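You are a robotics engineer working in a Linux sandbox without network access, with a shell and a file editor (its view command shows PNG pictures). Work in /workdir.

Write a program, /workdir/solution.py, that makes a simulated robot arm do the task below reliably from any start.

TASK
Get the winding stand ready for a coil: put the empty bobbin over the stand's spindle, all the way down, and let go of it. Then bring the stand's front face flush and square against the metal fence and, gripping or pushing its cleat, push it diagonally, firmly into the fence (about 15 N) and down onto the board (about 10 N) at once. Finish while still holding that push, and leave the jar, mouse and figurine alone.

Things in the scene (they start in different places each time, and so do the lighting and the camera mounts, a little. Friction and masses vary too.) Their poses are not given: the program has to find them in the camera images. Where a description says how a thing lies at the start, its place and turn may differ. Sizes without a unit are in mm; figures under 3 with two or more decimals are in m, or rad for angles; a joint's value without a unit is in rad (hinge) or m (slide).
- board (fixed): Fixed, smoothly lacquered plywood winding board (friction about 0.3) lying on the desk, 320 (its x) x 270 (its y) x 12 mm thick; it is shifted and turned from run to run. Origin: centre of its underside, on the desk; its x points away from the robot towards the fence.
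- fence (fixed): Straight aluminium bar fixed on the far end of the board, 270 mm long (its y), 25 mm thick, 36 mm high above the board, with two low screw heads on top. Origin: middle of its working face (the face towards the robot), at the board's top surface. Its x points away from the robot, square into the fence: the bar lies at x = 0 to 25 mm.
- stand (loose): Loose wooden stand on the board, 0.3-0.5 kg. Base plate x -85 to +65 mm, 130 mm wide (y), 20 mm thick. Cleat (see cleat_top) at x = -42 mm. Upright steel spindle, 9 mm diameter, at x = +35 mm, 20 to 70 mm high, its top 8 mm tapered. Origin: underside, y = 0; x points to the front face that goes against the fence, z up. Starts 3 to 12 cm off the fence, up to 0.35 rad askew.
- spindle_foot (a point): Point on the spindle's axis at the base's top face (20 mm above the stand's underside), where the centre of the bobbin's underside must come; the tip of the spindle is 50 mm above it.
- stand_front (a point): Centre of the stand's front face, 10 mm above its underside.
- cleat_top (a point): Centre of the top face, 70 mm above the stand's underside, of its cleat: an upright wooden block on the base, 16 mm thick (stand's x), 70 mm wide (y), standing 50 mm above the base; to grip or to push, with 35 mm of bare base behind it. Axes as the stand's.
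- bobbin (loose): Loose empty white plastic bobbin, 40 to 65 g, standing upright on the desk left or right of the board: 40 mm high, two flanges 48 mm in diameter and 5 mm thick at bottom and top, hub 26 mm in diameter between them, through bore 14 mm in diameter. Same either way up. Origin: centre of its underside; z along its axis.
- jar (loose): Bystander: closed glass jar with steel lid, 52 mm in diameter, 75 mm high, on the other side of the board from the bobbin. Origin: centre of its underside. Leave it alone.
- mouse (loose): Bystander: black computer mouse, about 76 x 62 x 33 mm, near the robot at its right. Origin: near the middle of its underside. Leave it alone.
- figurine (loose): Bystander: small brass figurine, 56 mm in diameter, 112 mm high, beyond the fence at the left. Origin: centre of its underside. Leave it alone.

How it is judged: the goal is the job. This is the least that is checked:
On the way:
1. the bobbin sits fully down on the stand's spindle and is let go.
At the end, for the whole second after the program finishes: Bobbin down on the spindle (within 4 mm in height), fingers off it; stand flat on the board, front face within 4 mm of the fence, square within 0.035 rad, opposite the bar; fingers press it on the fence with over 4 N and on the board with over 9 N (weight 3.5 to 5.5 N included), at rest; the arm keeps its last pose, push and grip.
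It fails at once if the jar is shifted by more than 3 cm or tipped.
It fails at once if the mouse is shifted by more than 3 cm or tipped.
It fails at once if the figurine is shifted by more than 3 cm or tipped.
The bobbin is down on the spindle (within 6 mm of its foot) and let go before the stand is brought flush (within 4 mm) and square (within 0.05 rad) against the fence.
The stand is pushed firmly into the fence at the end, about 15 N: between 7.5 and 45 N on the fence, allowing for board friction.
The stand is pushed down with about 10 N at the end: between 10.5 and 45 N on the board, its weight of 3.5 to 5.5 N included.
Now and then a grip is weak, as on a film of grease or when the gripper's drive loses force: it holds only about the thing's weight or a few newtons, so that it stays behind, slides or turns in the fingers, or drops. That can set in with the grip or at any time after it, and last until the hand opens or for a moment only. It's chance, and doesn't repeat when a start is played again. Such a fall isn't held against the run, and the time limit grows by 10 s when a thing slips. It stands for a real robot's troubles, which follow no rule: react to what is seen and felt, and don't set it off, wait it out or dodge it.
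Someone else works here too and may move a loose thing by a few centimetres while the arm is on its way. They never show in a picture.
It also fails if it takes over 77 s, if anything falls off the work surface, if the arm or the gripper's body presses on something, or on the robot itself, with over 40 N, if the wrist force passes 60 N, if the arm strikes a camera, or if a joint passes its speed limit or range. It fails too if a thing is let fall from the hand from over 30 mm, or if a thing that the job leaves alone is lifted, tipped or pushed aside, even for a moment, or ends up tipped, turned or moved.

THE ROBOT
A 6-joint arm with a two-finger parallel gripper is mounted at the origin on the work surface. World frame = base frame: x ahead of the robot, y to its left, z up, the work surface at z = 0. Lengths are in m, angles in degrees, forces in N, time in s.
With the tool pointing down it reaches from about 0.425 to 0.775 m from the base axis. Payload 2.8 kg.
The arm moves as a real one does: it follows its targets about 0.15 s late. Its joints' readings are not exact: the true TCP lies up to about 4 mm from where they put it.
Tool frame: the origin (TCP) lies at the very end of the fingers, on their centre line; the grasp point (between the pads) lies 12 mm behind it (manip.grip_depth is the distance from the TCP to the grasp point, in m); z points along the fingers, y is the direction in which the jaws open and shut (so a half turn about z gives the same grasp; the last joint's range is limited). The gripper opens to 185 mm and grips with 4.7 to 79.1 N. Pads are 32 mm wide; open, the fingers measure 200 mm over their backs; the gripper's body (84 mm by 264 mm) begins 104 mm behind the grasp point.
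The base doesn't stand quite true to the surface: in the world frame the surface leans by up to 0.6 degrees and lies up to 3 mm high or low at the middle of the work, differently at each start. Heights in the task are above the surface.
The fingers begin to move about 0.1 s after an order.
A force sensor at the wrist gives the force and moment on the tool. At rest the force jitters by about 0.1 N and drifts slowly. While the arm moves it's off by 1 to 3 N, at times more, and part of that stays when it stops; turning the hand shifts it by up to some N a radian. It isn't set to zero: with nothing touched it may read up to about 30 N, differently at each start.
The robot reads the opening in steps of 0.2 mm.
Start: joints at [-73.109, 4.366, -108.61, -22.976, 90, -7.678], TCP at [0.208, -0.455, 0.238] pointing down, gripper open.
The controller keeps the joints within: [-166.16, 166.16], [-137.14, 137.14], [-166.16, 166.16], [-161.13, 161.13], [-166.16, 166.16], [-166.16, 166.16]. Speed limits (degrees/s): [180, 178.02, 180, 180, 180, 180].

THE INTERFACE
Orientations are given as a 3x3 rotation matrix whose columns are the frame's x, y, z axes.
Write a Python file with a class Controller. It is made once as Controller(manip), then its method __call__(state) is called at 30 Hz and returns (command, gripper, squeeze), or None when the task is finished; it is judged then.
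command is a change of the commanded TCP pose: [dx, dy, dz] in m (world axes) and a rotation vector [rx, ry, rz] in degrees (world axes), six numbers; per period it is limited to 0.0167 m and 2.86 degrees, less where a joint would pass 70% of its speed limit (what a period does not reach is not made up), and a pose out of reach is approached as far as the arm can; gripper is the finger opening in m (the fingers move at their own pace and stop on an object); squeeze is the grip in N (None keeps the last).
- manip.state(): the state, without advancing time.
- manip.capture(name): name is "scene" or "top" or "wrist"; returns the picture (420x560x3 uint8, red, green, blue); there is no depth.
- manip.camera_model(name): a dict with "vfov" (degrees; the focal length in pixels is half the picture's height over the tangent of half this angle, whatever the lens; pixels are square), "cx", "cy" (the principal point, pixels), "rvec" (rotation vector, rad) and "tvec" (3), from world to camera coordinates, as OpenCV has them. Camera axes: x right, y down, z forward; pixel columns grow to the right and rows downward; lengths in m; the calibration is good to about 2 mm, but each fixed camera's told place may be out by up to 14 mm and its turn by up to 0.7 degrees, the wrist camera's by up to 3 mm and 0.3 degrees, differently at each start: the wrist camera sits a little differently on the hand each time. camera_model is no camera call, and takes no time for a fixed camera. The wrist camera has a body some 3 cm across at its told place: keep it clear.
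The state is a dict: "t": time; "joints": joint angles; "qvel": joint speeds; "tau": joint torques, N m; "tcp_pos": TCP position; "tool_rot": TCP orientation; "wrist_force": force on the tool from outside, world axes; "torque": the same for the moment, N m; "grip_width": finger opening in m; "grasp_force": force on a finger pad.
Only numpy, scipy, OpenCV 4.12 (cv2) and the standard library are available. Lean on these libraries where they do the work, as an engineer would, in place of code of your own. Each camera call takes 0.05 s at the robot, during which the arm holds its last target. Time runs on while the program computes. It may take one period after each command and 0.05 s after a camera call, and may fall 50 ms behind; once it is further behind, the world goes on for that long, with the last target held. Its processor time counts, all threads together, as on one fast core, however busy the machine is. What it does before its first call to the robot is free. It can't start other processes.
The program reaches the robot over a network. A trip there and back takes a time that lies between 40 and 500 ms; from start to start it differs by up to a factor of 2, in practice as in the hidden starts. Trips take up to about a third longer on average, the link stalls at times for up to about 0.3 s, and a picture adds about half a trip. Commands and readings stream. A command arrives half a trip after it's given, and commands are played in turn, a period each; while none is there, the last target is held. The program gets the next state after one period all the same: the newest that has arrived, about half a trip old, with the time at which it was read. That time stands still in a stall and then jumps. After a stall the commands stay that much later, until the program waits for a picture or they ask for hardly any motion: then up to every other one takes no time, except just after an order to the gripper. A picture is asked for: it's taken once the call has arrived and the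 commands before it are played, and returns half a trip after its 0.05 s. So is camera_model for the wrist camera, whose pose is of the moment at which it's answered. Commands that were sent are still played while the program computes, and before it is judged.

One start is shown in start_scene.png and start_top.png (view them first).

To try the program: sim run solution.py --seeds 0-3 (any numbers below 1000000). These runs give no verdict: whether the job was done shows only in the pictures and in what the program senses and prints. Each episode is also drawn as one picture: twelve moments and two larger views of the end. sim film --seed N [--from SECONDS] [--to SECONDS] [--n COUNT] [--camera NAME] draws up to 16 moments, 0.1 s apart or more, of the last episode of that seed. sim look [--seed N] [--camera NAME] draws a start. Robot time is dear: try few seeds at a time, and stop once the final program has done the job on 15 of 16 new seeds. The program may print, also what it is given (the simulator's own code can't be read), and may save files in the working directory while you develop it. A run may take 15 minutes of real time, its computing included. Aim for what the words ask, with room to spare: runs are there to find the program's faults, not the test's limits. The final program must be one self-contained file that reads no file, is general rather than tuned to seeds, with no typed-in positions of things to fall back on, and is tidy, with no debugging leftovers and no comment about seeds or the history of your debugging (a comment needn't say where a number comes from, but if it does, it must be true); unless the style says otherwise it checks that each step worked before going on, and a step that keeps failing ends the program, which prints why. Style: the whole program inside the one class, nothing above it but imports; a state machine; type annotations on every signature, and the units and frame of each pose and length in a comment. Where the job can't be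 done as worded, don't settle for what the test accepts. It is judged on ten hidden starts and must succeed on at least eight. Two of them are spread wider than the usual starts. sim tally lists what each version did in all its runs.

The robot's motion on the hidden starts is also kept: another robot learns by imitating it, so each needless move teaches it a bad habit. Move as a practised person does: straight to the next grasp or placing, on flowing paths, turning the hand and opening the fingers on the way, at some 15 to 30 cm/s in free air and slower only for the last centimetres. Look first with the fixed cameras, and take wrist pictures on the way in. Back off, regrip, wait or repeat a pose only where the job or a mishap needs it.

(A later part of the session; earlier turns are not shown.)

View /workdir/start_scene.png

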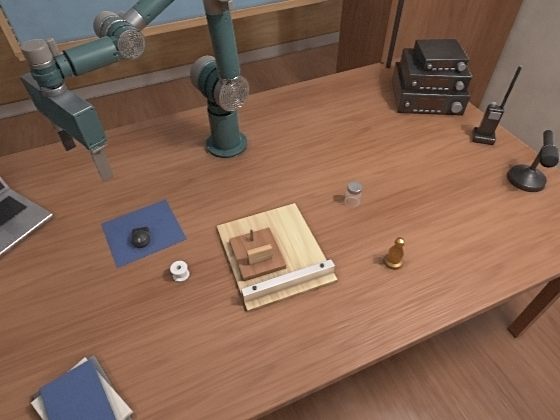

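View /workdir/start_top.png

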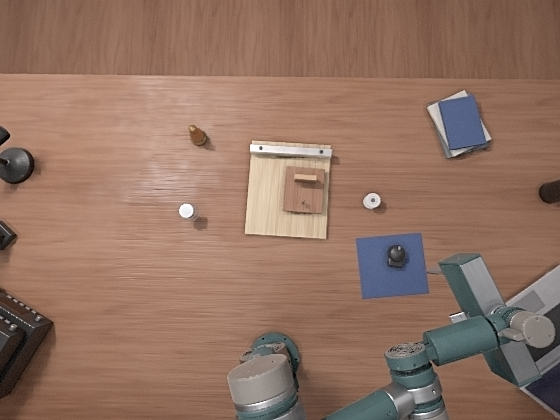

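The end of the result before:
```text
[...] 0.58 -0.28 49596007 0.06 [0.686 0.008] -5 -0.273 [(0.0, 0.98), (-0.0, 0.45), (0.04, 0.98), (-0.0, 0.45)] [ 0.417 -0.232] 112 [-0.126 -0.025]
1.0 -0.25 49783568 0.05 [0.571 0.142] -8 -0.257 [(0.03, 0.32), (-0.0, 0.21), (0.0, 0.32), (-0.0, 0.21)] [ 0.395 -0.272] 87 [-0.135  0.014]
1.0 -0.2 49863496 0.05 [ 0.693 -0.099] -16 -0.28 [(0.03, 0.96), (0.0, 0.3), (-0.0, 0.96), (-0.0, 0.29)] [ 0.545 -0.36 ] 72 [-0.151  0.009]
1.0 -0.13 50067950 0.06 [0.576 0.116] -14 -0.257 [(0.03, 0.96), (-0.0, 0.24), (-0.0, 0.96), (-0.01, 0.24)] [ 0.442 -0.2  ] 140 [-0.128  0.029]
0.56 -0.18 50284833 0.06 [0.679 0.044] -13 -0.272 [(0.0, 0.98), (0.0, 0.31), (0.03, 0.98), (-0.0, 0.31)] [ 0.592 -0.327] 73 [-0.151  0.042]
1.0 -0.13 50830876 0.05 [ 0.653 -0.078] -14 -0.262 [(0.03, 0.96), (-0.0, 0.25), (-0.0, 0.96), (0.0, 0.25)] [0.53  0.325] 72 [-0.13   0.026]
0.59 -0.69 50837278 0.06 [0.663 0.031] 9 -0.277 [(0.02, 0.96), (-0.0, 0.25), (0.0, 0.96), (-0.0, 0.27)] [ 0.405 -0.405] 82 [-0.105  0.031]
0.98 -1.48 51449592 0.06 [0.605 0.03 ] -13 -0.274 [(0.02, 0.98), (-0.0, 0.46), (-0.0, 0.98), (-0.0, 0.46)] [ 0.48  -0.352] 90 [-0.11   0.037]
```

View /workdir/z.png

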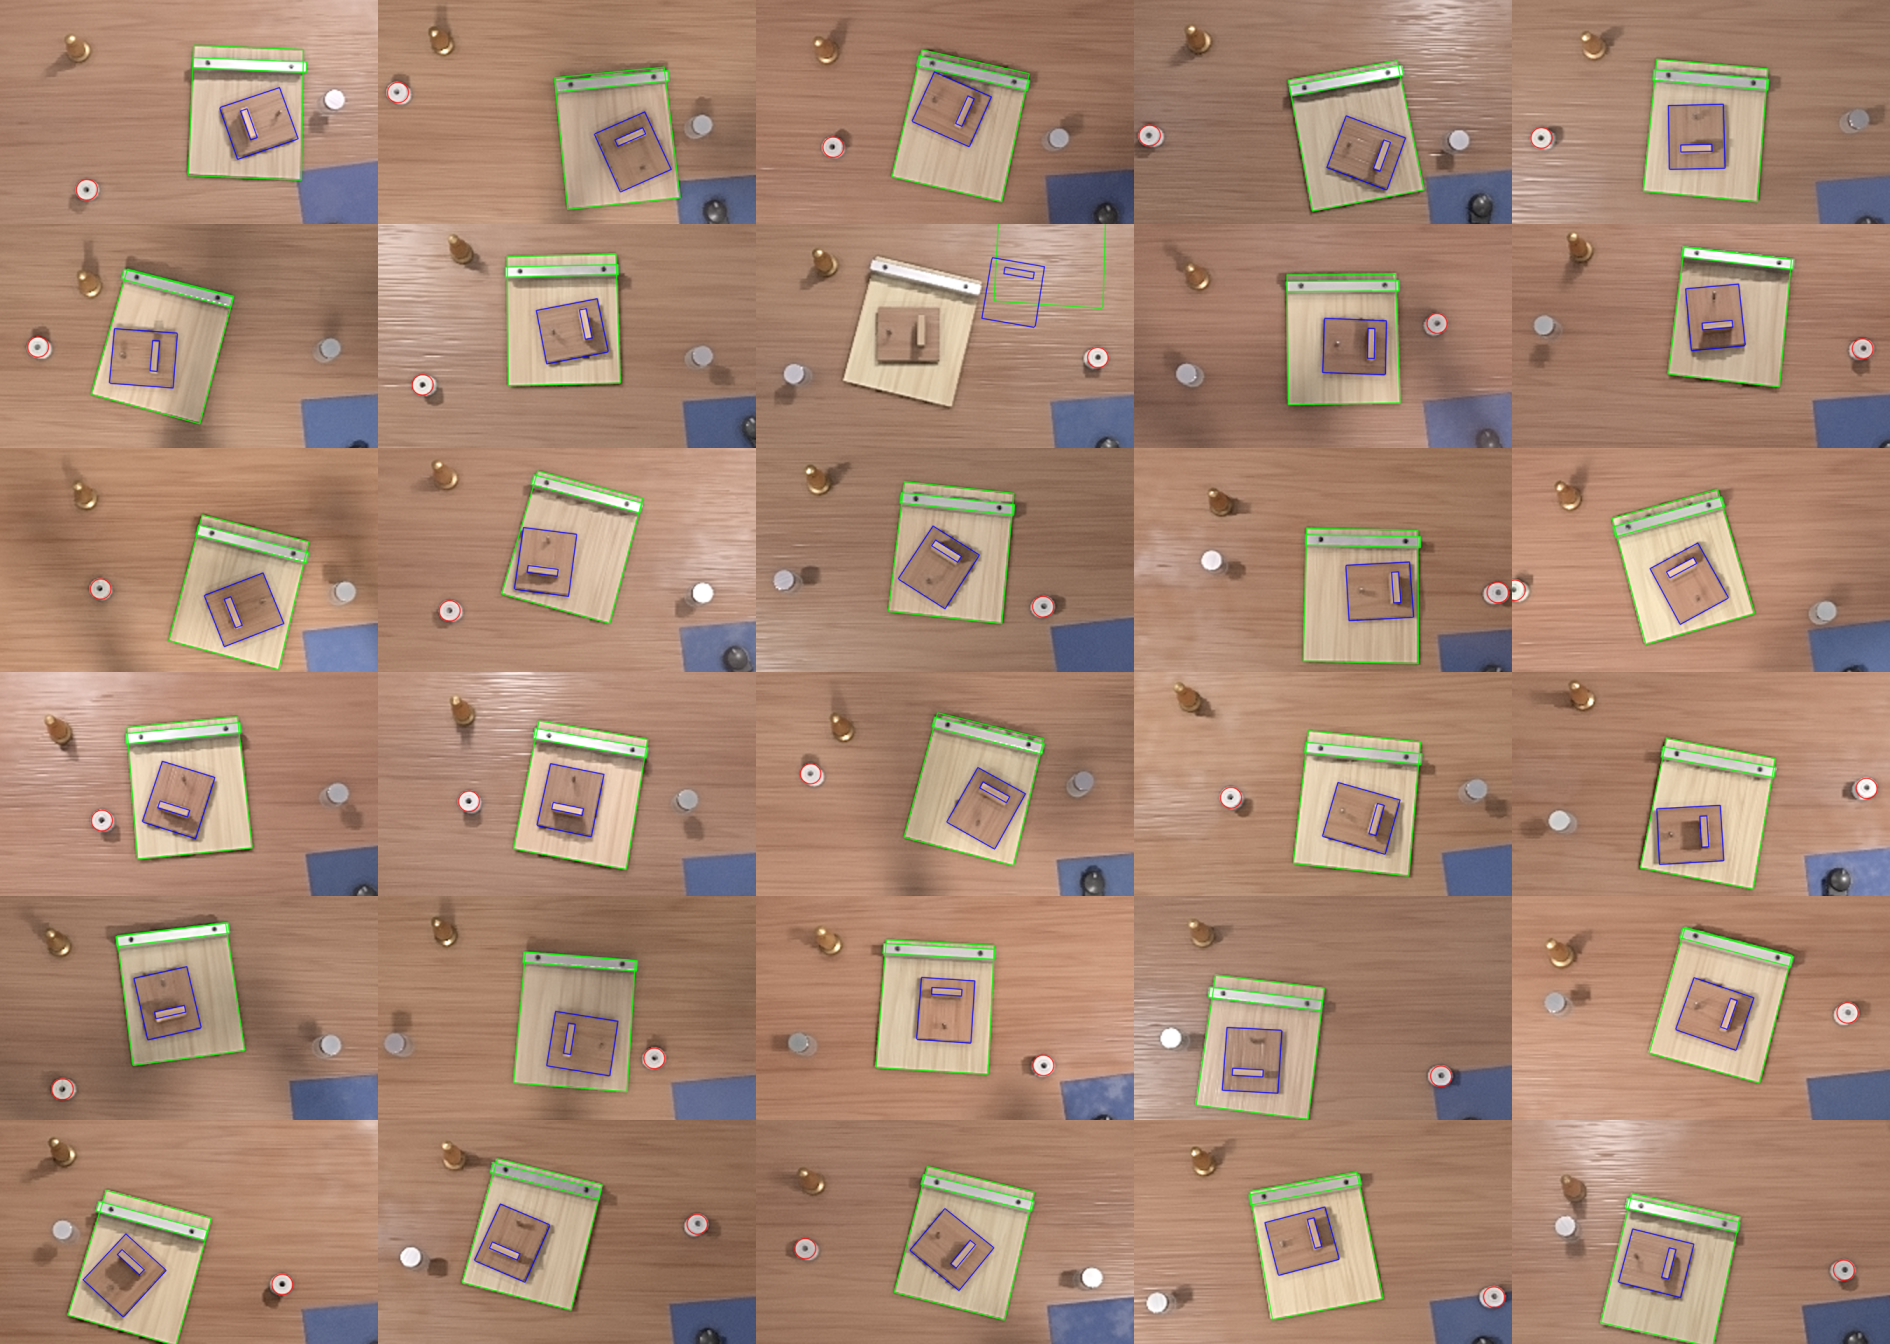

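```bash
cd /workdir; cat > solution.py <<'E'
import itertools
from collections import Counter
from typing import Any, Callable, Generator, NamedTuple, Optional, Sequence

import cv2
import numpy as np
from scipy.interpolate import BSpline
from scipy.optimize import least_squares
from scipy.spatial.transform import Rotation


class Controller:
    """Puts the bobbin on the spindle, then turns the stand by its cleat and presses it into the fence.

    A state machine: each state is a generator that yields one command per period and returns the
    name of the next state. Lengths are in m, angles in rad, forces in N, times in s. A thing's pose
    is a 4x4 matrix from its own frame (as in the task) to the world frame. A hand pose is the vector
    [x, y, z, yaw, pitch, roll] of the TCP in the world frame; with all angles zero the fingers point
    down and the wrist camera is on the +x side.
    """

    Command = tuple[np.ndarray, float, float]   # pose change, opening, squeeze
    State = Generator[Command, None, str]
    Motion = Generator[Command, None, bool]

    class View(NamedTuple):
        """One picture, as colour features, and its camera."""
        matrix: np.ndarray   # 3x4 projection from the world frame (m) to pixels
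        pale: np.ndarray     # high on the plywood and the cleat, low on the desk and the stand's base
        grey: np.ndarray     # high on top of the fence, whatever the light
        white: np.ndarray    # high on the bobbin
        hidden: np.ndarray   # 1 where the robot's own hand is in the picture

    PERIOD = 1 / 30          # s
    TRAVEL = 0.28            # m/s, in free air
    ACCELERATION = 0.7       # m/s^2
    TURN_RATE = 1.35         # rad/s
    MAX_TRIES = 5            # entries into any one state
    FIXED = 1e-5             # m or rad: spread of a coordinate that a fit must not change

    SPINDLE_FOOT = (0.035, 0.0, 0.020)   # m, stand frame
    CLEAT_GRIP = (-0.042, 0.0, 0.032)    # m, stand frame: TCP while holding the cleat
    BASE_CENTRE = (-0.010, 0.0, 0.0)     # m, stand frame
    BOBBIN_GRIP = 0.022                  # m, TCP above the bobbin's underside while holding it
    BOBBIN_OPENING = 0.076               # m
    CLEAT_OPENING = 0.040                # m
    FENCE_PUSH = 15.5                    # N, along the fence's x
    DOWN_PUSH = 10.0                     # N

    def __init__(self, manip: Any) -> None:
        self.manip = manip
        # Convex parts as corner points: m, each in its own thing's frame.
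        self.base = self.box((-0.085, 0.065), (-0.065, 0.065), (0.0, 0.020))
        self.cleat = self.box((-0.050, -0.034), (-0.035, 0.035), (0.020, 0.070))
        self.bar = self.box((0.0, 0.025), (-0.135, 0.135), (0.0, 0.036))
        self.plywood = self.box((-0.160, 0.160), (-0.135, 0.135), (-0.012, 0.0))
        self.spool = [self.cylinder(0.024, 0.0, 0.005), self.cylinder(0.013, 0.005, 0.035),
                      self.cylinder(0.024, 0.035, 0.040)]
        self.board = self.plywood                      # m, fence frame once surveyed
        self.fence = self.stand = self.bobbin = np.eye(4)   # world poses, once seen
        self.held = np.eye(4)                          # bobbin's pose in the tool frame while held
        self.mount = np.eye(4)                         # wrist camera's pose in the tool frame
        self.lens: dict = {}                           # wrist camera's model
        self.hand = np.zeros(6)                        # commanded hand pose
        self.speed = 0.0                               # m/s along the current path
        self.opening, self.squeeze = 0.0, 20.0         # m, N: commanded
        self.zero = np.zeros(3)                        # N, world: force reading with nothing touched
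        self.now: dict = {}                            # latest robot state
        self.tries: Counter = Counter()
        self.trouble = ""                              # what last went wrong
        self.machine = self.run()

    def __call__(self, state: dict) -> Optional[Command]:
        self.now = state
        return next(self.machine, None)

    # ------------------------------------------------------------------ states

    def run(self) -> Generator[Command, None, None]:
        """Step through the states until the job is done or one of them keeps failing."""
        states = {state.__name__: state for state in (
            self.survey, self.reach_bobbin, self.grasp_bobbin, self.carry_bobbin, self.thread_bobbin,
            self.recover_bobbin, self.reach_cleat, self.grasp_cleat, self.turn_stand, self.press_stand)}
        name = "survey"
        while name != "done":
            self.tries[name] += 1
            if self.tries[name] > self.MAX_TRIES:
                print(f"Giving up at {name} after {self.MAX_TRIES} tries: {self.trouble}")
                return
            name = yield from states[name]()

    def mishap(self, what: str, next_state: str) -> str:
        """Report a step that did not work and name the state that deals with it."""
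        self.trouble = what
        print(f"{self.now['t']:.1f} s: {what}")
        return next_state

    def survey(self) -> State:
        """Find fence, stand and bobbin with the overhead camera."""
        self.lens = self.manip.camera_model("wrist")
        view = self.top_view()
        self.mount = np.linalg.inv(self.tool()) @ self.camera_pose(self.lens)
        self.hand = np.r_[self.now["tcp_pos"], self.heading(self.tool()), 0, 0]
        self.opening = self.now["grip_width"]
        yield self.step(self.hand)
        if not self.find_fence(view):
            return self.mishap("the board and its fence are not to be seen", "survey")
        if not self.find_stand(view):
            return self.mishap("the stand is not to be seen", "survey")
        bobbin = self.find_bobbin(view, self.fence @ self.frame([-0.12, 0, -0.012]), (0.35, 0.65))
        if bobbin is None:
            return self.mishap("the bobbin is not to be seen", "survey")
        self.bobbin = bobbin
        return "reach_bobbin"

    def reach_bobbin(self) -> State:
        """Bring the open hand in over the bobbin and take a closer look at it."""
        self.opening = self.BOBBIN_OPENING
        yield from self.fly(self.bobbin[:3, 3] + [0, 0, 0.075], self.bobbin_yaw(), 0.14)
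        view = yield from self.wrist_view()
        bobbin = self.find_bobbin(view, self.bobbin, (0.09, 0.09))
        if bobbin is None:
            return self.mishap("the bobbin is not where it was", "recover_bobbin")
        self.bobbin = bobbin
        return "grasp_bobbin"

    def grasp_bobbin(self) -> State:
        """Take the bobbin by its top flange."""
        if not (yield from self.descend(self.bobbin[:3, 3] + [0, 0, self.BOBBIN_GRIP], self.hand[3], 0.026)):
            return self.mishap("a finger met something on the way to the bobbin", "recover_bobbin")
        yield from self.grip(0.0, 20.0)
        if self.bobbin_lost():
            return self.mishap("the fingers missed the bobbin", "recover_bobbin")
        self.held = np.linalg.inv(self.tool()) @ self.bobbin
        self.held[1, 3] = 0.0
        return "carry_bobbin"

    def carry_bobbin(self) -> State:
        """Carry the bobbin to just above the spindle and see both in one picture."""
        hover = self.apply(self.stand, self.SPINDLE_FOOT) + [0, 0, 0.072 + self.held[2, 3]]
        if not (yield from self.fly(hover, self.cleat_yaws()[0], hover[2] + 0.012, self.bobbin_lost)):
            return self.mishap("the bobbin slipped from the fingers", "recover_bobbin")
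        view = yield from self.wrist_view()
        bobbin, share = self.fit(view, self.tool() @ self.held, [(self.spool, view.white, 15, view.hidden)],
                                 (0.005, 0.005, 0.005, 0.1, 0.1, self.FIXED), (12, 5, 2, 2))
        if self.bobbin_lost() or share < 0.5:
            return self.mishap("the bobbin is not as it was in the fingers", "recover_bobbin")
        self.bobbin, self.held = bobbin, np.linalg.inv(self.tool()) @ bobbin
        if not self.track_stand(view, [self.apply(bobbin, part) for part in self.spool]):
            return self.mishap("the stand is not to be seen under the bobbin", "carry_bobbin")
        return "thread_bobbin"

    def thread_bobbin(self) -> State:
        """Lower the bobbin over the spindle until it meets the base, and let go."""
        def blocked() -> bool:
            return self.bobbin_lost() or self.force()[2] > 5.0

        underside = self.hand_rotation(self.hand).apply(self.held[:3, 3])   # m, world, from the TCP
        seated = np.r_[self.apply(self.stand, self.SPINDLE_FOOT) - underside, self.hand[3:]]
        self.zero = self.now["wrist_force"]
        heights = [0.066, 0.058, 0.040]
        entered = yield from self.follow(self.curve([self.hand] + [self.raised(seated, h) for h in heights]),
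                                         0.05, 0.05, blocked)
        if entered and (yield from self.follow([self.hand, self.raised(seated, 0.005)], 0.10, 0.015, blocked)):
            yield from self.follow([self.hand, self.raised(seated, -0.005)], 0.015, 0.0, blocked)
        if self.bobbin_lost():
            return self.mishap("the bobbin slipped from the fingers at the spindle", "recover_bobbin")
        if self.now["tcp_pos"][2] > seated[2] + 0.015:
            return self.mishap("the bobbin caught on the spindle", "carry_bobbin")
        yield from self.grip(0.064, 20.0)
        return "reach_cleat"

    def recover_bobbin(self) -> State:
        yield from self.grip(self.BOBBIN_OPENING, 20.0)
        return "done"

    def reach_cleat(self) -> State:
        """Move over the cleat; check on the way in that the bobbin is down on the spindle."""
        def narrow() -> bool:
            if self.now["tcp_pos"][2] > self.stand[2, 3] + 0.068:
                self.opening = self.CLEAT_OPENING
            return False

        hover = self.apply(self.stand, self.CLEAT_GRIP) + [0, 0, 0.056]
        yield from self.fly(hover, self.cleat_yaws()[0], hover[2] + 0.008, narrow)
        view = yield from self.wrist_view()
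        if not self.track_stand(view, self.seated_spool()):
            return self.mishap("the stand is not to be seen under the hand", "reach_cleat")
        if not self.bobbin_seated(view):
            return self.mishap("the bobbin is not down on the spindle", "recover_bobbin")
        return "grasp_cleat"

    def grasp_cleat(self) -> State:
        """Take the cleat across its thickness."""
        if not (yield from self.descend(self.apply(self.stand, self.CLEAT_GRIP), self.cleat_yaws()[0], 0.044)):
            return self.mishap("a finger met something on the way to the cleat", "reach_cleat")
        yield from self.grip(0.0, 50.0)
        if self.cleat_lost():
            yield from self.grip(self.CLEAT_OPENING, 20.0)
            return self.mishap("the fingers missed the cleat", "reach_cleat")
        return "turn_stand"

    def turn_stand(self) -> State:
        """Lift the stand just clear of the board and swing it round to face the fence."""
        yield from self.follow(self.stand_path(), 0.15, 0.0)
        return "press_stand"

    def press_stand(self) -> State:
        """Push the stand into the fence and down onto the board."""
        yield from self.pause(0.2)
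        self.zero = self.now["wrist_force"]
        ahead = self.fence[:3, 0]
        for _ in range(150):
            push = -np.array([self.force() @ ahead, -self.force()[2]])
            error = np.array([self.FENCE_PUSH, self.DOWN_PUSH + 4.5]) - push
            rate = np.where(push < [6, 6], 0.008, error * 0.0002)
            yield self.step(self.hand + np.r_[ahead * rate[0] - [0, 0, rate[1]], 0, 0, 0] * self.PERIOD)
        view = yield from self.wrist_view()
        self.stand = self.fence @ self.frame([-0.065, self.apply(np.linalg.inv(self.fence), self.now["tcp_pos"])[1], 0])
        self.track_stand(view, self.seated_spool())
        self.bobbin_seated(view)
        return "done"

    # ------------------------------------------------------------------ planning

    def cleat_yaws(self) -> tuple[float, float]:
        """Hand yaws (world) for taking the cleat and for facing the fence: the least turning joint 6 allows."""
        bearing = np.arctan2(self.stand[1, 3], self.stand[0, 3])
        askew = self.heading(np.linalg.inv(self.fence) @ self.stand)
        options = []
        for side, laps in itertools.product((-1, 1), (-1, 0, 1)):
            last = self.heading(self.fence) + side * np.pi / 2
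            first = last + askew + 2 * np.pi * laps
            if max(abs(first - bearing), abs(last - bearing)) < 2.6:
                options.append((abs(first - self.hand[3]) + 3 * abs(first - last), first, last))
        return min(options)[1:]

    def bobbin_yaw(self) -> float:
        """Hand yaw (world) for taking the bobbin."""
        return float(np.clip(self.cleat_yaws()[0], -2.0, 2.0))

    def stand_path(self) -> np.ndarray:
        """Hand poses that turn the held stand about its centre, clear of the fence, and end just short of it."""
        last = self.cleat_yaws()[1]
        askew = self.hand[3] - last
        # The stand's centre is planned in the fence frame: [x, y, lift, turn].
        offset = np.subtract(self.CLEAT_GRIP, self.BASE_CENTRE)[0]
        grip = self.apply(np.linalg.inv(self.fence), self.hand[:3])
        x, y = grip[:2] - offset * np.array([np.cos(askew), np.sin(askew)])
        widest = min(abs(askew), np.arctan2(0.065, 0.075))
        clear = -(0.075 * np.cos(widest) + 0.065 * np.sin(widest) + 0.016)
        lane, lift = np.clip(y, -0.03, 0.03), 0.008
        knots = [[x, y, 0, askew], [x, y, lift, askew], [min(x, clear), lane, lift, 0.85 * askew],
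                 [clear, lane, lift, np.sign(askew) * min(0.3, 0.3 * abs(askew))], [-0.085, lane, 0.003, 0]]
        x, y, z, turn = self.curve(knots).T
        tcp = self.apply(self.fence, np.c_[x + offset * np.cos(turn), y + offset * np.sin(turn), grip[2] + z])
        return np.c_[tcp, last + turn, np.tile(self.hand[4:], (len(turn), 1))]

    # ------------------------------------------------------------------ motion and touch

    def step(self, hand: np.ndarray) -> Command:
        """The command that takes the hand to this pose in one period."""
        turn = (self.hand_rotation(hand) * self.hand_rotation(self.hand).inv()).as_rotvec(degrees=True)
        change, self.hand = np.r_[hand[:3] - self.hand[:3], turn], hand
        return change, self.opening, self.squeeze

    def pause(self, seconds: float) -> Generator[Command, None, None]:
        """Hold the commanded pose."""
        self.speed = 0.0
        for _ in range(round(seconds / self.PERIOD)):
            yield self.step(self.hand)

    def follow(self, path: Sequence[np.ndarray], speed: float, end_speed: float = 0.0,
               stop: Optional[Callable[[], bool]] = None) -> Motion:
        """Move through hand poses at up to this speed (m/s); False if stopped on the way."""
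        path = np.asarray(path)
        moves = np.diff(path, axis=0)
        lengths = np.hypot(np.linalg.norm(moves[:, :3], axis=1),
                           np.linalg.norm(moves[:, 3:], axis=1) * speed / self.TURN_RATE)
        along, done = np.r_[0, np.cumsum(lengths)], 0.0
        gain = min(self.ACCELERATION, speed / 0.25) if speed > 0.03 else self.ACCELERATION
        while done < along[-1]:
            if stop and stop():
                self.speed = 0.0
                return False
            braking = np.sqrt(end_speed ** 2 + 2 * gain * (along[-1] - done))
            self.speed = min(speed, self.speed + gain * self.PERIOD, braking)
            done += self.speed * self.PERIOD
            yield self.step(np.array([np.interp(done, along, column) for column in path.T]))
        self.speed = end_speed
        return True

    def fly(self, goal: np.ndarray, yaw: float, height: float, stop: Optional[Callable[[], bool]] = None) -> Motion:
        """Arc over to a TCP position (world, m), crossing at no less than this height and coming in from above."""
        start, end = self.hand, np.r_[goal, yaw, 0, 0]
        over = self.raised(end, max(height - goal[2], 0))
        knots = [start]
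        if start[2] < height - 0.015:
            knots += [self.raised(start, 0.6 * (height - start[2])), self.raised(start, height - start[2])]
        distance = np.linalg.norm(over[:2] - start[:2])
        if distance > 0.08:
            legs = np.linspace(knots[-1], over, 2 + int(np.ceil(distance / 0.2)) + 1)[1:-1]
            radius = np.linalg.norm(legs[:, :2], axis=1)
            least = min(0.45, max(np.linalg.norm(start[:2]), np.linalg.norm(goal[:2])))
            legs[:, :2] *= np.maximum(least / radius, 1)[:, None]
            knots += list(legs)
        return (yield from self.follow(self.curve(knots + [over, end]), self.TRAVEL, 0.0, stop))

    def descend(self, goal: np.ndarray, yaw: float, lined_up: float) -> Motion:
        """Come down on a TCP position (world, m), straight for the last lined_up m; False if something is met."""
        def bumped() -> bool:
            return self.force()[2] > 8.0

        self.zero = self.now["wrist_force"]
        end = np.r_[goal, yaw, 0, 0]
        top = self.raised(end, max(lined_up, (self.hand[2] - goal[2] + lined_up) / 2))
        return (yield from self.follow(self.curve([self.hand, top, self.raised(end, 2 * lined_up - (top[2] - end[2])), end]),
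                                       0.10, 0.0, bumped))

    def grip(self, opening: float, squeeze: float) -> Generator[Command, None, None]:
        """Move the fingers and wait until they have got there or stopped on something."""
        self.opening, self.squeeze = opening, squeeze
        start = since = self.now["t"]
        width = self.now["grip_width"]
        while self.now["t"] < start + 2.0 and abs(self.now["grip_width"] - opening) > 0.008:
            yield from self.pause(self.PERIOD)
            if abs(self.now["grip_width"] - width) > 0.0005:
                width, since = self.now["grip_width"], self.now["t"]
            if self.now["t"] > since + 0.1 and (self.now["grasp_force"] > squeeze / 2 > 0 == opening
                                                or self.now["t"] > since + 0.7):
                break

    def force(self) -> np.ndarray:
        """Force on the tool (N, world) since the sensor was last zeroed."""
        return self.now["wrist_force"] - self.zero

    def bobbin_lost(self) -> bool:
        """Whether the fingers are no longer a flange's width apart."""
        return abs(self.now["grip_width"] - 0.048) > 0.006

    def cleat_lost(self) -> bool:
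        """Whether the fingers are no longer the cleat's thickness apart."""
        return abs(self.now["grip_width"] - 0.016) > 0.003

    # ------------------------------------------------------------------ geometry

    @staticmethod
    def box(x: Sequence[float], y: Sequence[float], z: Sequence[float]) -> np.ndarray:
        """Corners of the box with these limits (m); every second one is on its top."""
        return np.array(list(itertools.product(x, y, z)))

    @staticmethod
    def cylinder(radius: float, bottom: float, top: float) -> np.ndarray:
        """Rim points of a cylinder about z (m)."""
        turns = np.linspace(0, 2 * np.pi, 48, endpoint=False)
        return np.array([[radius * np.cos(a), radius * np.sin(a), z] for z in (bottom, top) for a in turns])

    @staticmethod
    def frame(origin: Sequence[float], yaw: float = 0.0) -> np.ndarray:
        """Upright 4x4 pose from an origin (m) and a turn about z (rad)."""
        pose = np.eye(4)
        pose[:2, :2] = [[np.cos(yaw), -np.sin(yaw)], [np.sin(yaw), np.cos(yaw)]]
        pose[:3, 3] = origin
        return pose

    @staticmethod
    def heading(pose: np.ndarray) -> float:
        """Direction of a pose's x axis about its parent's z (rad)."""
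        return float(np.arctan2(pose[1, 0], pose[0, 0]))

    @staticmethod
    def apply(pose: np.ndarray, points: Any) -> np.ndarray:
        """Points (m) taken from a pose's own frame to its parent's."""
        return np.asarray(points) @ pose[:3, :3].T + pose[:3, 3]

    @staticmethod
    def raised(hand: np.ndarray, height: float) -> np.ndarray:
        """A hand pose moved up (m, world)."""
        return hand + [0, 0, height, 0, 0, 0]

    @staticmethod
    def hand_rotation(hand: np.ndarray) -> Rotation:
        """Orientation of the tool frame in the world at a hand pose."""
        return Rotation.from_euler("ZYX", hand[3:] + [0, 0, np.pi])

    @staticmethod
    def curve(knots: Sequence[Any]) -> np.ndarray:
        """Points along the polyline through three or more knots, its corners rounded."""
        spline = BSpline(np.r_[0, 0, np.linspace(0, 1, len(knots) - 1), 1, 1], np.array(knots), 2)
        return spline(np.linspace(0, 1, 200))

    @staticmethod
    def camera_pose(lens: dict) -> np.ndarray:
        """World pose of a camera from its model."""
        pose = np.eye(4)
        pose[:3, :3], pose[:3, 3] = cv2.Rodrigues(np.asarray(lens["rvec"], float))[0], lens["tvec"]
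        return np.linalg.inv(pose)

    def tool(self) -> np.ndarray:
        """World pose of the tool frame as last read."""
        pose = self.frame(self.now["tcp_pos"])
        pose[:3, :3] = self.now["tool_rot"]
        return pose

    def project(self, matrix: np.ndarray, points: np.ndarray) -> np.ndarray:
        """Pixels of points (m) under a 3x4 projection."""
        rays = self.apply(matrix, points)
        return rays[..., :2] / np.maximum(rays[..., 2:], 0.01)

    def hand_parts(self, opening: float) -> list[np.ndarray]:
        """The two fingers and the gripper's body (m, tool frame) at this opening (m)."""
        finger = np.vstack([self.box((-0.017, 0.017), (0, 0.008), (0,)),
                            self.box((-0.018, 0.018), (0, 0.032), (-0.11,))]) + [0, opening / 2, 0]
        return [finger, finger * [1, -1, 1], self.box((-0.042, 0.042), (-0.132, 0.132), (-0.13, -0.11))]

    def seated_spool(self) -> list[np.ndarray]:
        """The bobbin's parts (m, world) when it is down on the spindle."""
        return [self.apply(self.stand, part + self.SPINDLE_FOOT) for part in self.spool]

    # ------------------------------------------------------------------ pictures

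    def top_view(self) -> View:
        """A picture from the overhead camera."""
        picture, lens = self.manip.capture("top"), self.manip.camera_model("top")
        self.now = self.manip.state()
        return self.make_view(picture, lens, self.camera_pose(lens), [])

    def wrist_view(self) -> Generator[Command, None, View]:
        """A picture from the wrist camera, taken as the arm catches up with its target."""
        yield from self.pause(0.1)
        picture = self.manip.capture("wrist")
        self.now = self.manip.state()
        hand = [self.apply(self.tool(), part) for part in self.hand_parts(self.now["grip_width"])]
        return self.make_view(picture, self.lens, self.tool() @ self.mount, hand)

    def make_view(self, picture: np.ndarray, lens: dict, camera: np.ndarray, hand: list[np.ndarray]) -> View:
        """Colour features of a picture; camera is its world pose, hand the parts in the way (m, world)."""
        focal = picture.shape[0] / 2 / np.tan(np.radians(lens["vfov"]) / 2)
        matrix = np.array([[focal, 0, lens["cx"]], [0, focal, lens["cy"]], [0, 0, 1]]) @ np.linalg.inv(camera)[:3]
        red, green, blue = cv2.split(cv2.GaussianBlur(picture.astype(np.float32), (0, 0), 0.7))
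        low, high = np.minimum(np.minimum(red, green), blue), np.maximum(np.maximum(red, green), blue) + 1
        view = self.View(matrix, (green - blue / 2) / high, low / high, 2 * low - high, np.zeros(red.shape, np.uint8))
        return view._replace(hidden=self.cover(view, hand, 1))

    def cover(self, view: View, parts: list[np.ndarray], margin: int = 4) -> np.ndarray:
        """The view's hidden mask plus these convex parts (m, world), grown by a margin (pixels)."""
        mask = view.hidden.copy()
        for part in parts:
            hull = cv2.convexHull(np.round(self.project(view.matrix, part)).astype(np.int32))
            cv2.fillConvexPoly(mask, hull, 1)
            cv2.polylines(mask, [hull], True, 1, 2 * margin + 1)
        return mask

    def plan_view(self, view: View, image: np.ndarray, plane: np.ndarray, half: Sequence[float],
                  cell: float, outside: float = 0.0) -> tuple[np.ndarray, np.ndarray]:
        """Image redrawn on a pose's xy plane (+-half, m), and the matrix taking (column, row, 0) to the world."""
        grid = plane @ self.frame([-half[0], -half[1], 0]) @ np.diag([cell, cell, 1, 1])
        size = (round(2 * half[0] / cell) + 1, round(2 * half[1] / cell) + 1)
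        flat = cv2.warpPerspective(image, (view.matrix @ grid)[:, [0, 1, 3]], size,
                                   flags=cv2.INTER_LINEAR | cv2.WARP_INVERSE_MAP, borderValue=outside)
        return flat, grid

    # ------------------------------------------------------------------ fitting models to pictures

    def outline(self, matrix: np.ndarray, parts: list[np.ndarray]) -> tuple[np.ndarray, np.ndarray]:
        """Points (m, parts' frame) on the joint silhouette of convex parts, and their outward pixel normals."""
        pixels = [self.project(matrix, part).astype(np.float32) for part in parts]
        hulls = [cv2.convexHull(p, returnPoints=False).ravel() for p in pixels]
        points, normals = [], []
        for i, (part, pixel, hull) in enumerate(zip(parts, pixels, hulls)):
            ring = np.r_[hull, hull[0]]
            sides = np.diff(pixel[ring], axis=0)
            lengths = np.linalg.norm(sides, axis=1)
            along = np.r_[0, np.cumsum(lengths)]
            count = int(np.clip(along[-1] / 3, 24, 200))
            marks = (np.arange(count) + 0.5) * along[-1] / count
            side = np.searchsorted(along, marks) - 1
            point = np.column_stack([np.interp(marks, along, part[ring, k]) for k in range(3)])
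            normal = sides[side] @ np.array([[0, -1], [1, 0]]) / lengths[side, None]
            keep, beyond = np.ones(count, bool), self.project(matrix, point) + normal
            for j in set(range(len(parts))) - {i}:
                other = pixels[j][hulls[j]]
                keep &= [cv2.pointPolygonTest(other, p, False) < 0 for p in beyond.tolist()]
            points.append(point[keep])
            normals.append(normal[keep])
        return np.vstack(points), np.vstack(normals)

    @staticmethod
    def find_edges(image: np.ndarray, hidden: np.ndarray, pixels: np.ndarray, normals: np.ndarray,
                   reach: int, least: float) -> tuple[np.ndarray, np.ndarray]:
        """Distance (pixels) along each normal to the image's steepest fall (NaN: none), and which are in sight."""
        steps = np.arange(-reach - 1, reach + 1.1, 0.5)
        x, y = (pixels.T[:, :, None] + normals.T[:, :, None] * steps).astype(np.float32)
        values = cv2.remap(image, x, y, cv2.INTER_LINEAR, borderMode=cv2.BORDER_REPLICATE)
        blind = cv2.remap(hidden, x, y, cv2.INTER_NEAREST, borderValue=1) > 0
        fall = np.where(blind[:, :-4] | blind[:, 4:], 0, values[:, :-4] - values[:, 4:])
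        best = np.clip(fall.argmax(axis=1), 1, fall.shape[1] - 2)
        before, peak, after = (fall[np.arange(len(best)), best + k] for k in (-1, 0, 1))
        found = (peak > least) & (peak >= np.maximum(before, after)) & (np.minimum(before, after) > 0)
        shift = steps[best + 2] + 0.25 * (after - before) / np.maximum(2 * peak - before - after, 1e-6)
        middle = len(steps) // 2
        return np.where(found, shift, np.nan), ~blind[:, middle - 3:middle + 4].any(axis=1)

    def fit(self, view: View, guess: np.ndarray, layers: list[tuple], spread: Sequence[float],
            reaches: Sequence[int]) -> tuple[np.ndarray, float]:
        """Refine a world pose until the model's silhouettes lie on the picture's edges.

        A layer is (convex parts, image that is higher inside them, least fall at an edge, hidden mask).
        spread is how far the guess may be out along (m) and about (rad) its own axes; reaches are the
        search distances (pixels) of the rounds. Returns the pose and the share of the silhouette confirmed.
        """
        def posed(change: np.ndarray) -> np.ndarray:
            move = self.frame(change[:3] * spread[:3])
            move[:3, :3] = cv2.Rodrigues(change[3:] * spread[3:])[0]
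            return guess @ move

        def misfit(change: np.ndarray) -> np.ndarray:
            gaps = np.sum((self.project(view.matrix @ posed(change), points) - edges) * normals, axis=1)
            return np.r_[np.arcsinh(gaps / scale), change]

        best, share = np.zeros(6), 0.0
        for reach in reaches:
            matrix, rows, in_sight = view.matrix @ posed(best), [], 0
            for parts, image, least, hidden in layers:
                points, normals = self.outline(matrix, parts)
                pixels = self.project(matrix, points)
                shift, seen = self.find_edges(image, hidden, pixels, normals, reach, least)
                rows.append(np.c_[points, normals, pixels + normals * shift[:, None]][np.isfinite(shift)])
                in_sight += seen.sum()
            points, normals, edges = np.split(np.vstack(rows), [3, 5], axis=1)
            if len(points) < 12:
                return guess, 0.0
            scale = max(reach / 6, 0.7)
            result = least_squares(misfit, best, method="lm", xtol=1e-3, ftol=1e-3)
            best, share = result.x, np.sum(np.abs(result.fun[:-6]) < 1.4) / max(in_sight, 20)
        return posed(best), float(share)

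    def find_rectangle(self, view: View, image: np.ndarray, hidden: np.ndarray, guess: np.ndarray,
                       size: Sequence[float], half: float, yaws: np.ndarray) -> np.ndarray:
        """World pose of the centre of a rectangle (size in m) that is higher in the image than its border.

        It is sought in the guess's xy plane, within half (m) of its origin, at these turns from it (rad).
        """
        cell = max(size) / 40
        flat, grid = self.plan_view(view, np.where(hidden, np.float32("nan"), image), guess,
                                    (half + 30 * cell,) * 2, cell, np.nan)
        low, high = np.percentile(np.append(flat[np.isfinite(flat)], 0), [3, 97])
        flat = np.nan_to_num(np.clip(flat, low, high) - (low + high) / 2).astype(np.float32)
        x, y = np.meshgrid(np.arange(-30, 31), np.arange(-30, 31))
        matches = []
        for yaw in yaws:
            out = np.maximum(np.abs(x * np.cos(yaw) + y * np.sin(yaw)) - size[0] / 2 / cell,
                             np.abs(y * np.cos(yaw) - x * np.sin(yaw)) - size[1] / 2 / cell)
            inner, outer = np.maximum(1 - np.abs(out + 1.5) / 2, 0), np.maximum(1 - np.abs(out - 1.5) / 2, 0)
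            shape = (inner / inner.sum() - outer / outer.sum()).astype(np.float32)
            _, score, _, (column, row) = cv2.minMaxLoc(cv2.matchTemplate(flat, shape, cv2.TM_CCORR))
            matches.append((score, column + 30, row + 30, yaw))
        _, column, row, yaw = max(matches)
        return self.frame(self.apply(grid, [column, row, 0]), self.heading(guess) + yaw)

    # ------------------------------------------------------------------ finding the things

    def find_fence(self, view: View) -> bool:
        """Find the board within the arm's reach, and the fence on its far end, in an overhead picture."""
        in_plane = (0.01, 0.01, self.FIXED, self.FIXED, self.FIXED, 0.05)
        board = self.find_rectangle(view, view.pale, view.hidden, self.frame([0.6, 0, 0.012]), (0.32, 0.27), 0.3,
                                    np.radians(np.arange(-45, 46, 3)))
        board, _ = self.fit(view, board, [([self.plywood], view.pale, 0.006, view.hidden)], in_plane, (4, 2))
        flat, grid = self.plan_view(view, view.grey, board @ self.frame([0.13, 0, 0.036]), (0.07, 0.11), 0.0025)
        column = np.convolve(np.median(flat, axis=0), np.ones(11), "same").argmax()
        fence = self.frame(self.apply(grid, [column - 5, flat.shape[0] // 2, -0.036]), self.heading(board))
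        self.fence, share = self.fit(view, fence, [([self.bar[1::2]], view.grey, 0.03, view.hidden)], in_plane, (3, 2))
        self.board = self.plywood + [self.apply(np.linalg.inv(self.fence), board[:3, 3])[0], 0, 0]
        return share > 0.5

    def find_stand(self, view: View) -> bool:
        """Find the stand on the board in an overhead picture; its cleat tells which way it faces."""
        centre = self.find_rectangle(view, -view.pale, view.hidden, self.fence @ self.frame([-0.14, 0, 0.016]),
                                     (0.15, 0.13), 0.11, np.radians(np.arange(0, 180, 6)))
        layer = ([self.base], -view.pale, 0.005, self.cover(view, [self.apply(self.fence, self.bar)], 1))
        options = []
        for yaw in np.arange(4) * np.pi / 2:
            guess = centre @ self.frame([0, 0, -0.016], yaw) @ self.frame(np.negative(self.BASE_CENTRE))
            stand, share = self.fit(view, guess, [layer], (0.01, 0.01, *[self.FIXED] * 3, 0.1), (4, 2))
            top = self.plan_view(view, view.pale, stand @ self.frame([-0.042, 0, 0.070]), (0.004, 0.028), 0.002)[0]
            options.append((np.median(top) + 0.01 * share, share, stand))
        _, share, self.stand = options[np.argmax([option[0] for option in options])]
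        return share > 0.4

    def track_stand(self, view: View, in_front: list[np.ndarray]) -> bool:
        """Update the stand's and the fence's poses from a wrist picture; in_front hides them (m, world)."""
        middle = self.frame(np.add(self.BASE_CENTRE, [0, 0, 0.016]))
        hidden = self.cover(view, in_front)
        guess = self.find_rectangle(view, -view.pale, hidden, self.stand @ middle, (0.15, 0.13), 0.07,
                                    np.radians(np.arange(-30, 31, 5))) @ np.linalg.inv(middle)
        hidden = self.cover(view, in_front + [self.apply(guess, self.cleat)])
        stand, share = self.fit(view, guess, [([self.base], -view.pale, 0.005, hidden)],
                                (0.01, 0.01, 0.002, self.FIXED, self.FIXED, 0.1), (10, 4, 3))
        if share < 0.45:
            return False
        self.stand = stand
        hidden = self.cover(view, in_front + [self.apply(stand, part) for part in (self.base, self.cleat)], 6)
        layers = [([self.board], view.pale, 0.008, hidden), ([self.bar[1::2]], view.grey, 0.04, hidden)]
        guess = self.fence.copy()
        guess[2, 3] = stand[2, 3]
        fence, share = self.fit(view, guess, layers, (0.01, 0.01, 0.001, self.FIXED, self.FIXED, 0.01), (40, 12, 4, 3))
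        if share > 0.4:
            self.fence = fence
        return True

    def find_bobbin(self, view: View, guess: np.ndarray, half: Sequence[float]) -> Optional[np.ndarray]:
        """World pose of an upright bobbin, a white ring round a dark bore, within half (m) of the guess."""
        cell = 0.0025
        flat, grid = self.plan_view(view, np.where(view.hidden, np.float32(0), view.white),
                                    guess @ self.frame([0, 0, 0.040]), half, cell)
        radius = np.hypot(*np.mgrid[-8:9, -8:9]) * cell
        ring = cv2.erode(flat, ((radius > 0.014) & (radius < 0.018)).astype(np.uint8), borderValue=0)
        _, score, _, place = cv2.minMaxLoc(ring - cv2.blur(flat, (3, 3)))
        bobbin, share = self.fit(view, self.frame(self.apply(grid, [*place, -0.040])),
                                 [(self.spool, view.white, 15, view.hidden)],
                                 (0.005, 0.005, 0.001, *[self.FIXED] * 3), (5, 2))
        return bobbin if score > 20 and share > 0.5 else None

    def bobbin_seated(self, view: View) -> bool:
        """Whether a wrist picture shows the bobbin down on the spindle."""
        foot = self.stand @ self.frame(self.SPINDLE_FOOT)
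        bobbin, share = self.fit(view, foot, [(self.spool, view.white, 15, view.hidden)],
                                 (0.003, 0.003, 0.01, *[self.FIXED] * 3), (12, 5, 2))
        offset = self.apply(np.linalg.inv(foot), bobbin[:3, 3])
        return share > 0.5 and np.linalg.norm(offset[:2]) < 0.006 and offset[2] < 0.008
E
cat > dev/tail.py <<'E'


import pickle as _pk, time as _tm
_Base = Controller
class Controller(_Base):
    def __init__(s, m):
        s.L = []; s.pics = []; s.fits = []; s.cur = ''; s.key = None
        class M:
            grip_depth = m.grip_depth
            def state(_): return m.state()
            def camera_model(_, n):
                c = m.camera_model(n)
                if n == 'top' and s.key is None: s.key = '%08d' % int(abs(c['tvec'][1]) * 1e8); print('key', s.key)
                return c
            def capture(_, n): return m.capture(n)
        super().__init__(M())
    def make_view(s, picture, lens, camera, hand):
        v = super().make_view(picture, lens, camera, hand)
        s.pics.append(dict(im=picture, lens=lens, cam=camera, hand=hand, now=s.now, matrix=v.matrix, state=s.cur, cmd=s.hand.copy(),
                           stand=s.stand.copy(), fence=s.fence.copy(), bobbin=s.bobbin.copy(), held=s.held.copy(), board=s.board.copy()))
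        return v
    def fit(s, view, guess, layers, spread, reaches):
        p, sh = super().fit(view, guess, layers, spread, reaches)
        s.fits.append((len(s.pics) - 1, guess, p, sh, [q for l in layers for q in l[0]]))
        return p, sh
    def __call__(s, st):
        g = s.machine.gi_yieldfrom
        n = g.__name__ if g is not None else 'survey'
        if n != s.cur: s.cur = n; s.L.append(('state', st['t'], n))
        t = _tm.process_time()
        try: r = super().__call__(st)
        except Exception:
            import traceback; traceback.print_exc(); print(traceback.format_exc()); r = None
        s.L.append(('tick', st, s.hand.copy(), s.zero.copy(), _tm.process_time() - t, s.opening))
        if r is None:
            print(' '.join(f'{x[2]}@{x[1]:.1f}' for x in s.L if x[0] == 'state'))
            _pk.dump((s.L, s.pics, s.fits), open(f'/workdir/dev/logs/{s.key}.pkl', 'wb'))
        return r
E
cat > dev/run.sh <<'E'
#!/bin/bash
cd /workdir; mkdir -p dev/logs; cat solution.py dev/tail.py $2 > dev/dbg.py; sim run dev/dbg.py --seeds $1
E
chmod +x dev/run.sh
cat > dev/show.py <<'E'
import sys,pickle,cv2,numpy as np
sys.path.insert(0,'/workdir')
from solution import Controller
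c=Controller(None); np.set_printoptions(precision=1,suppress=True,linewidth=200)
ims=[]
for key in sys.argv[1:]:
    L,P,F=pickle.load(open(f'/workdir/dev/logs/{key}.pkl','rb'))
    for i,p in enumerate(P):
        im=np.ascontiguousarray(p['im'][...,::-1])
        def draw(pose,parts,col):
            for q in parts:
                h=cv2.convexHull(c.project(p['matrix']@pose,q).astype('f4')); cv2.polylines(im,[(h*16).astype('i4')],True,col,1,cv2.LINE_AA,4)
        draw(np.eye(4),p['hand'],(0,255,255))
        for j,g,pose,sh,parts in F:
            if j!=i or not p['hand']: continue
            draw(pose,parts,(0,255,0) if sh>.5 else (0,0,255))
            if len(parts)==1: draw(pose,[c.cleat[1::2],c.cylinder(.002,.07,.07)+[.035,0,0]],(255,0,0))
            print(key,i,p['state'],len(parts),'share %.2f'%sh,pose[:3,3]*1e3,'yaw %.2f'%np.degrees(c.heading(pose)),'tilt',np.degrees(pose[:2,2]),'d',(pose[:3,3]-g[:3,3])*1e3,'lag',(p['now']['tcp_pos']-p['cmd'][:3])*1e3)
        cv2.putText(im,f"{key} {p['state']} {p['now']['t']:.1f}",(5,412),0,.5,(255,255,255),1)
        if p['hand'] or i: ims.append(im)
while len(ims)%4: ims.append(ims[0]*0)
cv2.imwrite('/workdir/z.png',np.vstack([np.hstack(ims[i:i+4]) for i in range(0,len(ims),4)]))
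E
cat > dev/trace.py <<'E'
import sys,pickle,numpy as np
np.set_printoptions(precision=1,suppress=True,linewidth=220,floatmode='fixed')
L,P,F=pickle.load(open(f'/workdir/dev/logs/{sys.argv[1]}.pkl','rb'))
a,b,k=float(sys.argv[2]),float(sys.argv[3]),int(sys.argv[4]);n=0
for x in L:
    if x[0]=='state':
        if a<=x[1]<=b: print(x)
        continue
    st=x[1];n+=1
    if a<=st['t']<=b and (n%k==0 or x[4]>.03): print('%.2f'%st['t'],st['tcp_pos']*1e3,'err',(x[2][:3]-st['tcp_pos'])*1e3,'yaw %.1f'%np.degrees(x[2][3]),'F',st['wrist_force']-x[3],'T',st['torque']*100,'w %.1f g %.1f'%(st['grip_width']*1e3,st['grasp_force']),'cpu %.0f'%(x[4]*1e3) if x[4]>.03 else '')
E
dev/run.sh 0; dev/run.sh 26
```

```text
seed 0: ran (3.68 s, 0.05 s of it while the program computed)
  peaks (forces smoothed over 0.04 s; joint_speed as a share of its limit): {'wrist_N': 1.83, 'joint_speed': 0.17}
  printed:
    key 49863496
    2.4 s: the bobbin is not where it was
    survey@0.0 reach_bobbin@0.2
seed 0 drawn, picture: /workdir/pics/film_32_0.png
1 run
seed 26: ran (5.71 s)
  peaks (forces smoothed over 0.04 s; joint_speed as a share of its limit): {'wrist_N': 2.48, 'joint_speed': 0.29}
  printed:
    key 46848217
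    4.4 s: the bobbin is not where it was
    survey@0.0 reach_bobbin@0.2
seed 26 drawn, picture: /workdir/pics/film_33_26.png
1 run
```

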